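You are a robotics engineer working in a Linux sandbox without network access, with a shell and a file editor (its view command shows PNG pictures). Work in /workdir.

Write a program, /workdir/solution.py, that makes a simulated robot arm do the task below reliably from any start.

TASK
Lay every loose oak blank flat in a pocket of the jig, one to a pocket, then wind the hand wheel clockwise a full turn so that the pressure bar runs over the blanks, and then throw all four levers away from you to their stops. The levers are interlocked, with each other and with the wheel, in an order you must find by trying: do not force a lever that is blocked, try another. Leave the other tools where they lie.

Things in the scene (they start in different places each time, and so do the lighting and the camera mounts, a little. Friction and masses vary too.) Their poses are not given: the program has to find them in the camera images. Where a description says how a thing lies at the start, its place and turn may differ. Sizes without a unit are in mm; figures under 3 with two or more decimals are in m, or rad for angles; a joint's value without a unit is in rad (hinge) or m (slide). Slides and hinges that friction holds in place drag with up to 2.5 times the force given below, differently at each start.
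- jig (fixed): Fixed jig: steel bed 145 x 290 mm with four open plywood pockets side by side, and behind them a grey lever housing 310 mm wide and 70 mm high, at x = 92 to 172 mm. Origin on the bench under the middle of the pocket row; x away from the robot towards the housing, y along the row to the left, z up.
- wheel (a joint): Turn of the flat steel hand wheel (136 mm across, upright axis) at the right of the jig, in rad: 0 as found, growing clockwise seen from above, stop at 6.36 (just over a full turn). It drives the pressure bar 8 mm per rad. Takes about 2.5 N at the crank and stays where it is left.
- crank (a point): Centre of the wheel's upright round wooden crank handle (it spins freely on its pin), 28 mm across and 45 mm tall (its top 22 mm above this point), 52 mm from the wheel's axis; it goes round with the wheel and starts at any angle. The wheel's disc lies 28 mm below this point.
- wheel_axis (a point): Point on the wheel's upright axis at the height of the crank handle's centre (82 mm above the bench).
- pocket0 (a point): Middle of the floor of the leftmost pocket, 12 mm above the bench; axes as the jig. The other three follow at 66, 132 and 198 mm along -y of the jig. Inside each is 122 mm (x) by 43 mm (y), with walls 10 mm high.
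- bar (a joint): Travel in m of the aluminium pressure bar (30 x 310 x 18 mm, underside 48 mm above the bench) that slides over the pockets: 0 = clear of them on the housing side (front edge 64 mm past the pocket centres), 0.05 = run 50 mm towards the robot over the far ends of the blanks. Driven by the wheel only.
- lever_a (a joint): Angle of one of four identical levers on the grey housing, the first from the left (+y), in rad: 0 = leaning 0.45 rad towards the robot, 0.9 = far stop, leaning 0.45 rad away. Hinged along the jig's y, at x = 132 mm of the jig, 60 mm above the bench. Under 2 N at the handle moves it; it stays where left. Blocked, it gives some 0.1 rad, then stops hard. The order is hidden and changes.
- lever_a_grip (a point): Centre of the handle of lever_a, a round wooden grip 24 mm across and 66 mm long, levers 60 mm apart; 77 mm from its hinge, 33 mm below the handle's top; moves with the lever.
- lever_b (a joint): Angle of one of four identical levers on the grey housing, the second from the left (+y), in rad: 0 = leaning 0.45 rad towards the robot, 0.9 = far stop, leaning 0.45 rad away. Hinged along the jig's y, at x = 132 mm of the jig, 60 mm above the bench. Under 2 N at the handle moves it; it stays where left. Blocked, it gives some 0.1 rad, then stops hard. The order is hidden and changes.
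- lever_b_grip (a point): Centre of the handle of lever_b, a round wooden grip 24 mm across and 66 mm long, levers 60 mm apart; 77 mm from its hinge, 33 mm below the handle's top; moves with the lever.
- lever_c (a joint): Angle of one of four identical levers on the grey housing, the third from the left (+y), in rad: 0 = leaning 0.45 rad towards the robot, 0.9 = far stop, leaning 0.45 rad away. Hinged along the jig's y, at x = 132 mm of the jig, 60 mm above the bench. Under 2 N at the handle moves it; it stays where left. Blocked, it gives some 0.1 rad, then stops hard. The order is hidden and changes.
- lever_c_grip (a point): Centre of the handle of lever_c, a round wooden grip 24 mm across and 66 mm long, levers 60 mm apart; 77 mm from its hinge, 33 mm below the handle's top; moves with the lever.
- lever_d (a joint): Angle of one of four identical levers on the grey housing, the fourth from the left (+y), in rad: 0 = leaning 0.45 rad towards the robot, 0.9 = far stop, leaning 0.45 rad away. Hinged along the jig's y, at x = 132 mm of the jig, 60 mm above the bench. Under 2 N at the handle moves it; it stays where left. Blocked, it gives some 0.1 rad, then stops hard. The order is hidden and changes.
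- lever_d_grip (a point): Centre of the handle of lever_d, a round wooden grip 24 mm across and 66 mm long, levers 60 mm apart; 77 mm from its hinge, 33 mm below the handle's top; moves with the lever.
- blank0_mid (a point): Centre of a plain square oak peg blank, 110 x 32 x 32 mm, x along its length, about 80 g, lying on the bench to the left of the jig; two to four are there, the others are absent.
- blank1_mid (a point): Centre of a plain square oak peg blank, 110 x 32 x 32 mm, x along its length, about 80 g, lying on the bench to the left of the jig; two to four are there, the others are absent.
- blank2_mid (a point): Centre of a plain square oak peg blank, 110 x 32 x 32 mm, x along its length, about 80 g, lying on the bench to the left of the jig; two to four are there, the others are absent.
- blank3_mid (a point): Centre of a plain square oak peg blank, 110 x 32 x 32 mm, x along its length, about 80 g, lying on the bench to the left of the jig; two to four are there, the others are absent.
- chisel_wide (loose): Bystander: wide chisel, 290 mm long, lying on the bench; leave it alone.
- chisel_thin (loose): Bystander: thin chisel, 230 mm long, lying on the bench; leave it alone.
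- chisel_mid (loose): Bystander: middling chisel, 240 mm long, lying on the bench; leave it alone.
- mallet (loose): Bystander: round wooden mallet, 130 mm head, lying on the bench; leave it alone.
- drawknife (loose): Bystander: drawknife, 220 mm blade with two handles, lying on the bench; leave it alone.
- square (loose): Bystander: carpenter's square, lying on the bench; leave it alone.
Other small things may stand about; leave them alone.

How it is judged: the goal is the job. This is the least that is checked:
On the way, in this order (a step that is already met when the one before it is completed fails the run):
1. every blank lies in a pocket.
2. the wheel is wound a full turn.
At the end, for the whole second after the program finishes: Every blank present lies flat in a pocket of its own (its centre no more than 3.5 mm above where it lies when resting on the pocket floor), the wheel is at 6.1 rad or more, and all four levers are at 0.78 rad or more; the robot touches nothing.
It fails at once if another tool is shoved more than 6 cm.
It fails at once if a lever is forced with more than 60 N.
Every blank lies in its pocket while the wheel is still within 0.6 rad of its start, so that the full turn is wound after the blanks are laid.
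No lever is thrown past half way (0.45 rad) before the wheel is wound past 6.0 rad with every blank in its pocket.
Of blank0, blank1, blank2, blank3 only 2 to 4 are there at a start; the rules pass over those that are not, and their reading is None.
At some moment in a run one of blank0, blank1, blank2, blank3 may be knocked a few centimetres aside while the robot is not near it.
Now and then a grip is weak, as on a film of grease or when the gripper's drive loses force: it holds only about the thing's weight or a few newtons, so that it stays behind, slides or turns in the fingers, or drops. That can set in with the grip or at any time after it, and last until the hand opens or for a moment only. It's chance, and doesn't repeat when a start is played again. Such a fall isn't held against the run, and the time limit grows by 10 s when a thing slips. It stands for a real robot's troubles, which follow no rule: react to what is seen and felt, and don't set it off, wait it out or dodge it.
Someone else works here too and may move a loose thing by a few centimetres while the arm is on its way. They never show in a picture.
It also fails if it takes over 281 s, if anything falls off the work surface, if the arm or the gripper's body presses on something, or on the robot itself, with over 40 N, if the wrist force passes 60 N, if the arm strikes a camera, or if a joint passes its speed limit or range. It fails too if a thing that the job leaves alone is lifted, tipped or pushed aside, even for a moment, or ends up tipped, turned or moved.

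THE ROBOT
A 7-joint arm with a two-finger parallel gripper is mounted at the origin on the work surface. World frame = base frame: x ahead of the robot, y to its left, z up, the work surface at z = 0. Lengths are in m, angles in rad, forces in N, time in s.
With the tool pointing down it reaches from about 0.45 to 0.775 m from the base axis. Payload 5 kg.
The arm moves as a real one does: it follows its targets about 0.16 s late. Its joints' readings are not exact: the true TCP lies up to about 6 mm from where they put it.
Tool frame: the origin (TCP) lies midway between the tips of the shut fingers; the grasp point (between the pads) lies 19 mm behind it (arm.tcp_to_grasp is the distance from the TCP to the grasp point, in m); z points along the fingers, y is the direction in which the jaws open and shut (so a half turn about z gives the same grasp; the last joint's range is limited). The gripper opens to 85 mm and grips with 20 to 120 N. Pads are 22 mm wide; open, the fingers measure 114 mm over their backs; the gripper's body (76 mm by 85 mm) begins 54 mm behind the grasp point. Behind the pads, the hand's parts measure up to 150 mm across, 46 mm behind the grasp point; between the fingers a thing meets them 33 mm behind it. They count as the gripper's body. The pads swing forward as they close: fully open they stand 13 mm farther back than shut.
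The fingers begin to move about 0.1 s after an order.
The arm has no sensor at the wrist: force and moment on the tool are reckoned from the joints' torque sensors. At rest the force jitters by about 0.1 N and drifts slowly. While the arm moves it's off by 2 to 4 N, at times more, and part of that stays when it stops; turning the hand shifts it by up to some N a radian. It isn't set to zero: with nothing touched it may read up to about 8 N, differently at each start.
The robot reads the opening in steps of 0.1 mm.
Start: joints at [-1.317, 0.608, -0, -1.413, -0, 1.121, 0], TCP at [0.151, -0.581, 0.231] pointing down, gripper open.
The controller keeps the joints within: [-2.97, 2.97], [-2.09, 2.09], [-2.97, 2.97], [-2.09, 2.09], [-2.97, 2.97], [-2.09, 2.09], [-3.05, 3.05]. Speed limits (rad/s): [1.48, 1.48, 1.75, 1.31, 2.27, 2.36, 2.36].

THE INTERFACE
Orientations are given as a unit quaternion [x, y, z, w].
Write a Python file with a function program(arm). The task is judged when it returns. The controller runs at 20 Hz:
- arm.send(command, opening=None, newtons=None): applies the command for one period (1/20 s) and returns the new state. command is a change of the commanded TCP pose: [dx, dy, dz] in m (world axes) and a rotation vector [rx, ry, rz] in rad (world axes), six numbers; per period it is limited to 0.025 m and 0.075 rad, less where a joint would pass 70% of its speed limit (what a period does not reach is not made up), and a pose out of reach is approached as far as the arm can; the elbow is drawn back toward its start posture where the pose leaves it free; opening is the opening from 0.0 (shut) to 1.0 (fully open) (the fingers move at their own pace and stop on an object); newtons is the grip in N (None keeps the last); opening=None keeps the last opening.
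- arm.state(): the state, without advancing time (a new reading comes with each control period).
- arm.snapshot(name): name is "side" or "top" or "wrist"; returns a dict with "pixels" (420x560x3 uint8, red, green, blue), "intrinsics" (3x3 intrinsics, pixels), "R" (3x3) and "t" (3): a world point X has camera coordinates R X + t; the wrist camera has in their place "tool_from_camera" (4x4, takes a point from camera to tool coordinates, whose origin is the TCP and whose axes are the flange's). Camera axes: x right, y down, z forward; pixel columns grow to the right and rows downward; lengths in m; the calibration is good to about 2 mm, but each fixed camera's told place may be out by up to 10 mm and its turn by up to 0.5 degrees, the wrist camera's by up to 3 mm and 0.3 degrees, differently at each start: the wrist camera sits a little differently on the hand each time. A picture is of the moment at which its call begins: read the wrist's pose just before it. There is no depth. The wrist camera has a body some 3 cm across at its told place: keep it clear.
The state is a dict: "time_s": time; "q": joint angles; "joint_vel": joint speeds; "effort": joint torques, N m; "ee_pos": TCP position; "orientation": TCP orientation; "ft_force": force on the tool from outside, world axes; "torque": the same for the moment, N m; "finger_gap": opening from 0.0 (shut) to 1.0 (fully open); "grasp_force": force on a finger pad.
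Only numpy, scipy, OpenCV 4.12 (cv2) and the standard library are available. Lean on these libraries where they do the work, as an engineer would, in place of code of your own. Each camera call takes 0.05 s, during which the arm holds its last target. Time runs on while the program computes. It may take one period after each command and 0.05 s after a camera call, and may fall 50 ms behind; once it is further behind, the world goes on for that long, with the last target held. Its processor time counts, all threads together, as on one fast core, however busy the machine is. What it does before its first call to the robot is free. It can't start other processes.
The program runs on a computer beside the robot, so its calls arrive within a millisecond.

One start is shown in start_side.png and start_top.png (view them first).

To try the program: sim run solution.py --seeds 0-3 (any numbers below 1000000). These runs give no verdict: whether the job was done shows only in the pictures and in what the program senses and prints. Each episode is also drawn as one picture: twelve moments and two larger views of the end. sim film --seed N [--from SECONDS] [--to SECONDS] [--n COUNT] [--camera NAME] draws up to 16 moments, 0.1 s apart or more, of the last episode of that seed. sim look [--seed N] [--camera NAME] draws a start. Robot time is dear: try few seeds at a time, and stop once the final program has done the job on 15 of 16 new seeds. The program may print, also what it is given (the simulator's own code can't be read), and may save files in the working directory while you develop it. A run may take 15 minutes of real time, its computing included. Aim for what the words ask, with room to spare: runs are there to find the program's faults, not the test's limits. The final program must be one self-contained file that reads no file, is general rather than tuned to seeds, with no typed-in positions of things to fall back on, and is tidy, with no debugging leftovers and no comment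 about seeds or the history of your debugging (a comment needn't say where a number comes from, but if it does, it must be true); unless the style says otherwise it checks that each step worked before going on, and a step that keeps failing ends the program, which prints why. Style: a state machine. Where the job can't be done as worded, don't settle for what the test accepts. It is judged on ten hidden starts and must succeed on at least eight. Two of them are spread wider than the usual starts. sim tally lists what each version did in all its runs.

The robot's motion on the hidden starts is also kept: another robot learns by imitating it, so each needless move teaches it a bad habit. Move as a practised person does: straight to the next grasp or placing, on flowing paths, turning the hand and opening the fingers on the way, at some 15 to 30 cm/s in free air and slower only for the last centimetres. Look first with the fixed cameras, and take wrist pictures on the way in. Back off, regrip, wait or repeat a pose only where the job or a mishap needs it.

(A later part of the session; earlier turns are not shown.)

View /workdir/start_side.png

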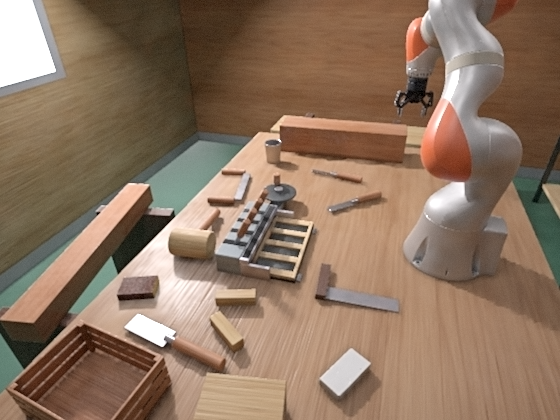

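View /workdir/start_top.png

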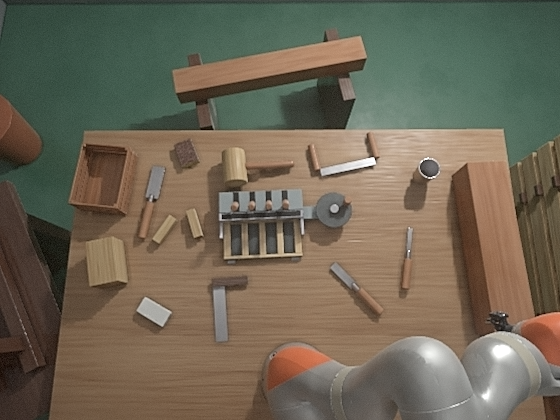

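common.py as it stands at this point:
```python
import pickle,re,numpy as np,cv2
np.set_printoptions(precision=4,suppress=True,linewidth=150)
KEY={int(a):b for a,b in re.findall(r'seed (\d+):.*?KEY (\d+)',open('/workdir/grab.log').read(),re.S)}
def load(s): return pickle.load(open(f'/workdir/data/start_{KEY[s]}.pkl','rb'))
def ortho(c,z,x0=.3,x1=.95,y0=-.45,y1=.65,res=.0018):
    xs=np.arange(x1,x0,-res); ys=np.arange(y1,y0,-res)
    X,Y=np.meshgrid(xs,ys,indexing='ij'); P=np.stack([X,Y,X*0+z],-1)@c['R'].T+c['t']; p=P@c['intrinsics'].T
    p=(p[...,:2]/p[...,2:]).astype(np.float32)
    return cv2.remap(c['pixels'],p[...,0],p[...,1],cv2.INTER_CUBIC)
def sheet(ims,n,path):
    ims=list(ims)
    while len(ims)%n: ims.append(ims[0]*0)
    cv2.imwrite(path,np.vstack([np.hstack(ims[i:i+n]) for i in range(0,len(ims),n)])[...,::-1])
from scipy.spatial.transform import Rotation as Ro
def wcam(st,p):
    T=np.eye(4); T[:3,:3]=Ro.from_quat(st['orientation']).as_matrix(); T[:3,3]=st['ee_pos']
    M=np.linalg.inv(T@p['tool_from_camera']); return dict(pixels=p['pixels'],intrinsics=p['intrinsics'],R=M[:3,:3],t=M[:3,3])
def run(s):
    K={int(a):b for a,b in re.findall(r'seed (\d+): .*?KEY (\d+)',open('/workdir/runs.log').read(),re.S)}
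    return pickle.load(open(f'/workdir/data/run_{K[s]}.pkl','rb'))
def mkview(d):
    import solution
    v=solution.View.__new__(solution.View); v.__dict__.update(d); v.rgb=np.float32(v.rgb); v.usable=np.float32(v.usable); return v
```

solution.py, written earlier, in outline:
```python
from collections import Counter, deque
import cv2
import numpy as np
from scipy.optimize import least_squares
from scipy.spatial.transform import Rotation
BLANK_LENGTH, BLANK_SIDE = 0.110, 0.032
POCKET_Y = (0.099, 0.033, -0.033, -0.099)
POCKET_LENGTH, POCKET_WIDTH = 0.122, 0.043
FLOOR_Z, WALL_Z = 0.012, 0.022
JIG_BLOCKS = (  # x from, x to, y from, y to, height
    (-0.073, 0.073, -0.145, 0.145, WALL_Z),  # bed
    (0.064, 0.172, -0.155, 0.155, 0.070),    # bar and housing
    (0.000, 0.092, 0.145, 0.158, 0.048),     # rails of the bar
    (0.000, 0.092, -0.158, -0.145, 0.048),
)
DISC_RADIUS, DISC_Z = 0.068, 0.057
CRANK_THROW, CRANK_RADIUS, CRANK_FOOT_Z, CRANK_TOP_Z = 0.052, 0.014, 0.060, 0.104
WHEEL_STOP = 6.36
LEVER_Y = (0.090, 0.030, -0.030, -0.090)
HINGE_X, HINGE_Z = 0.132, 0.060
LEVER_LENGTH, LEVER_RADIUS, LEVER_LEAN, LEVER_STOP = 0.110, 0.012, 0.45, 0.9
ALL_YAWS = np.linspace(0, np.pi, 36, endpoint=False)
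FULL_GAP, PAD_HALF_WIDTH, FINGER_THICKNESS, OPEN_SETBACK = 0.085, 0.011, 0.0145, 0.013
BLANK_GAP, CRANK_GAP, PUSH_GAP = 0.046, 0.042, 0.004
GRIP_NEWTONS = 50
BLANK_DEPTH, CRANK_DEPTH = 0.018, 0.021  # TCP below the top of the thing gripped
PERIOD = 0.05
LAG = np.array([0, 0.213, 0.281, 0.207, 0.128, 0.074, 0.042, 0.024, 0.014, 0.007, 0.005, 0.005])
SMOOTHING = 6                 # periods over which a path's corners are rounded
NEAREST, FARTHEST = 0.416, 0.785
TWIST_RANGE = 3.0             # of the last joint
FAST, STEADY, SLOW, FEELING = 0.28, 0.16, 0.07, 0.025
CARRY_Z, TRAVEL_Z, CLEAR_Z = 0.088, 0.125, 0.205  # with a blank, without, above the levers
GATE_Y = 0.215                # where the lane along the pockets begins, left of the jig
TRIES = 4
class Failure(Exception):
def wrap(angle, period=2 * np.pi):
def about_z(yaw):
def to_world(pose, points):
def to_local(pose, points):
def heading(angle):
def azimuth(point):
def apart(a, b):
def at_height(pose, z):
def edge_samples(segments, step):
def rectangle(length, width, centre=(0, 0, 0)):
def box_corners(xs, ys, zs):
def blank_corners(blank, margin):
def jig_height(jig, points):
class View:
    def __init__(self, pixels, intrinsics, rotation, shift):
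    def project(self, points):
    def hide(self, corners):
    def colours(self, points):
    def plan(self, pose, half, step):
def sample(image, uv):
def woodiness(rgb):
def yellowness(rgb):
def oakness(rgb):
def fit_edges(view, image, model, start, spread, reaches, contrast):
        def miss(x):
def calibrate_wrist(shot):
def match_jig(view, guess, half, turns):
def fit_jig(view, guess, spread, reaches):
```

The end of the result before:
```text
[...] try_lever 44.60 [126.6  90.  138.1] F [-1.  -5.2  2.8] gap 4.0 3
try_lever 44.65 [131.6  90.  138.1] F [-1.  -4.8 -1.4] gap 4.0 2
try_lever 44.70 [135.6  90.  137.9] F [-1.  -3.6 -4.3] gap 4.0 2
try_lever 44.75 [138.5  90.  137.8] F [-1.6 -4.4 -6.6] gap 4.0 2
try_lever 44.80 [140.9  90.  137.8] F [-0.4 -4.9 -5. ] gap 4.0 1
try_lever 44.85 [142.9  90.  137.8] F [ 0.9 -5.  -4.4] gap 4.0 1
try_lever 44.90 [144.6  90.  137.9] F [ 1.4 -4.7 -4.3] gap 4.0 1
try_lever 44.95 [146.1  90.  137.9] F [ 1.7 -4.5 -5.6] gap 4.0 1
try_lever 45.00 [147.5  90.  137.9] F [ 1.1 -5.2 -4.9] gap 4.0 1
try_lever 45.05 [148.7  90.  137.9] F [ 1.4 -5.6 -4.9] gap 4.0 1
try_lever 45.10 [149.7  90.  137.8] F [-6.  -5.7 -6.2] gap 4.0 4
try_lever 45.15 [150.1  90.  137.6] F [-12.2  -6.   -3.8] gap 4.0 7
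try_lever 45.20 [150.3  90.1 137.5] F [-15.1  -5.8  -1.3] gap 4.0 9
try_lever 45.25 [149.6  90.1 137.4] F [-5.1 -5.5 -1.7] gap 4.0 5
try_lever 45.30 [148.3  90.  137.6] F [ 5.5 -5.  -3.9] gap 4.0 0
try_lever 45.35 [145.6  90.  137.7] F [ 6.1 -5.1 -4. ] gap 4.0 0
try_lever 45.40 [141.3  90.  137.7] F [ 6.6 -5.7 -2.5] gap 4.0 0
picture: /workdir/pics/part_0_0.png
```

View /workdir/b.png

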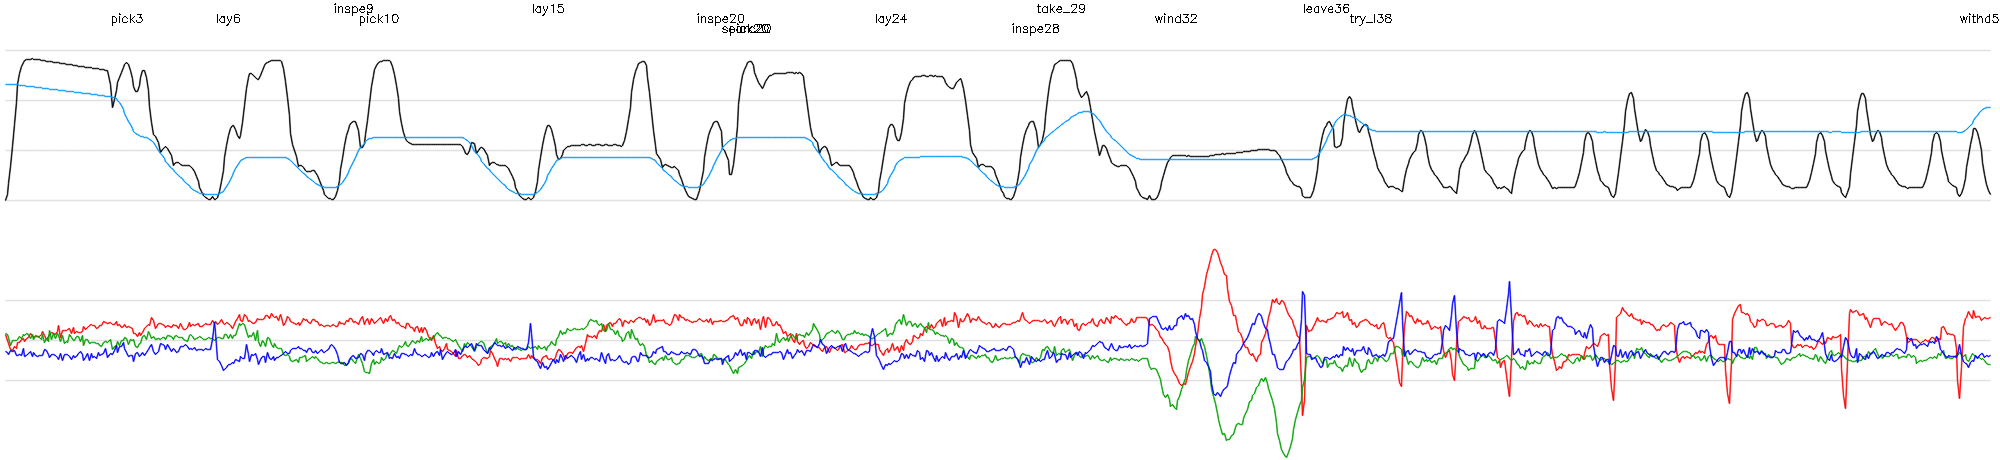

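```bash
cd /workdir; cat > t7.py <<'E'
from common import *
from solution import *
V=lambda c:View(c['pixels'],c['intrinsics'],c['R'],c['t'])
p2=pickle.load(open('data/ex2.pkl','rb'))[2]; p1=pickle.load(open('data/ex1.pkl','rb'))[2]
M=calibrate_wrist(load(0)['wrist'])
vs=[V(wcam(st,dict(p,tool_from_camera=M))) for st,p in (p1[1],p1[2],p2[1],p2[7])]+[mkview(c[3]) for c in run(0)['calls'] if c[2]=='fit_wheel']
g=heading(np.linspace(0,6.28,40)); ims=[]
for v in vs:
    w=fit_wheel(v,np.array([.57,-.349,-.002])); print(v.eye,w)
    if w is None: continue
    c=v.project(w[0]+[0,0,.06]); k=300/np.linalg.norm(v.project(w[0]+[0,.09,.06])-c); A=np.array([[k,0,300-k*c[0]],[0,k,300-k*c[1]]])
    im=cv2.warpAffine(np.uint8(v.rgb),A,(600,600),flags=2)
    for P in(w[0]+.068*g+[0,0,DISC_Z],w[0]+.052*heading(w[1])+.014*g+[0,0,.104],w[0]+.052*heading(w[1])+.014*g+[0,0,.06],w[0]+.015*g+[0,0,.072]):
        for u in v.project(P): cv2.circle(im,tuple(np.int32(A@np.r_[u,1])),1,(0,255,0),-1)
    ims.append(im)
sheet(ims,3,'a.png')
E
python3 t7.py
```

View /workdir/a.png

```text
[ 0.4721 -0.3202  0.3925] (array([ 0.5687, -0.3483, -0.002 ]), np.float64(1.7087294866235039))
[ 0.4427 -0.1574  0.3865] (array([ 0.5711, -0.3469, -0.002 ]), np.float64(1.7357314198001015))
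[ 0.5314 -0.2777  0.3825] (array([ 0.5712, -0.3499, -0.002 ]), np.float64(1.7071818360445619))
[ 0.4016 -0.1013  0.3525] None
[ 0.4736 -0.2813  0.313 ] (array([ 0.5706, -0.3485, -0.002 ]), np.float64(1.7601960583498977))
[ 0.4871 -0.2858  0.2763] (array([ 0.5708, -0.3479, -0.002 ]), np.float64(1.6843131803112812))
```

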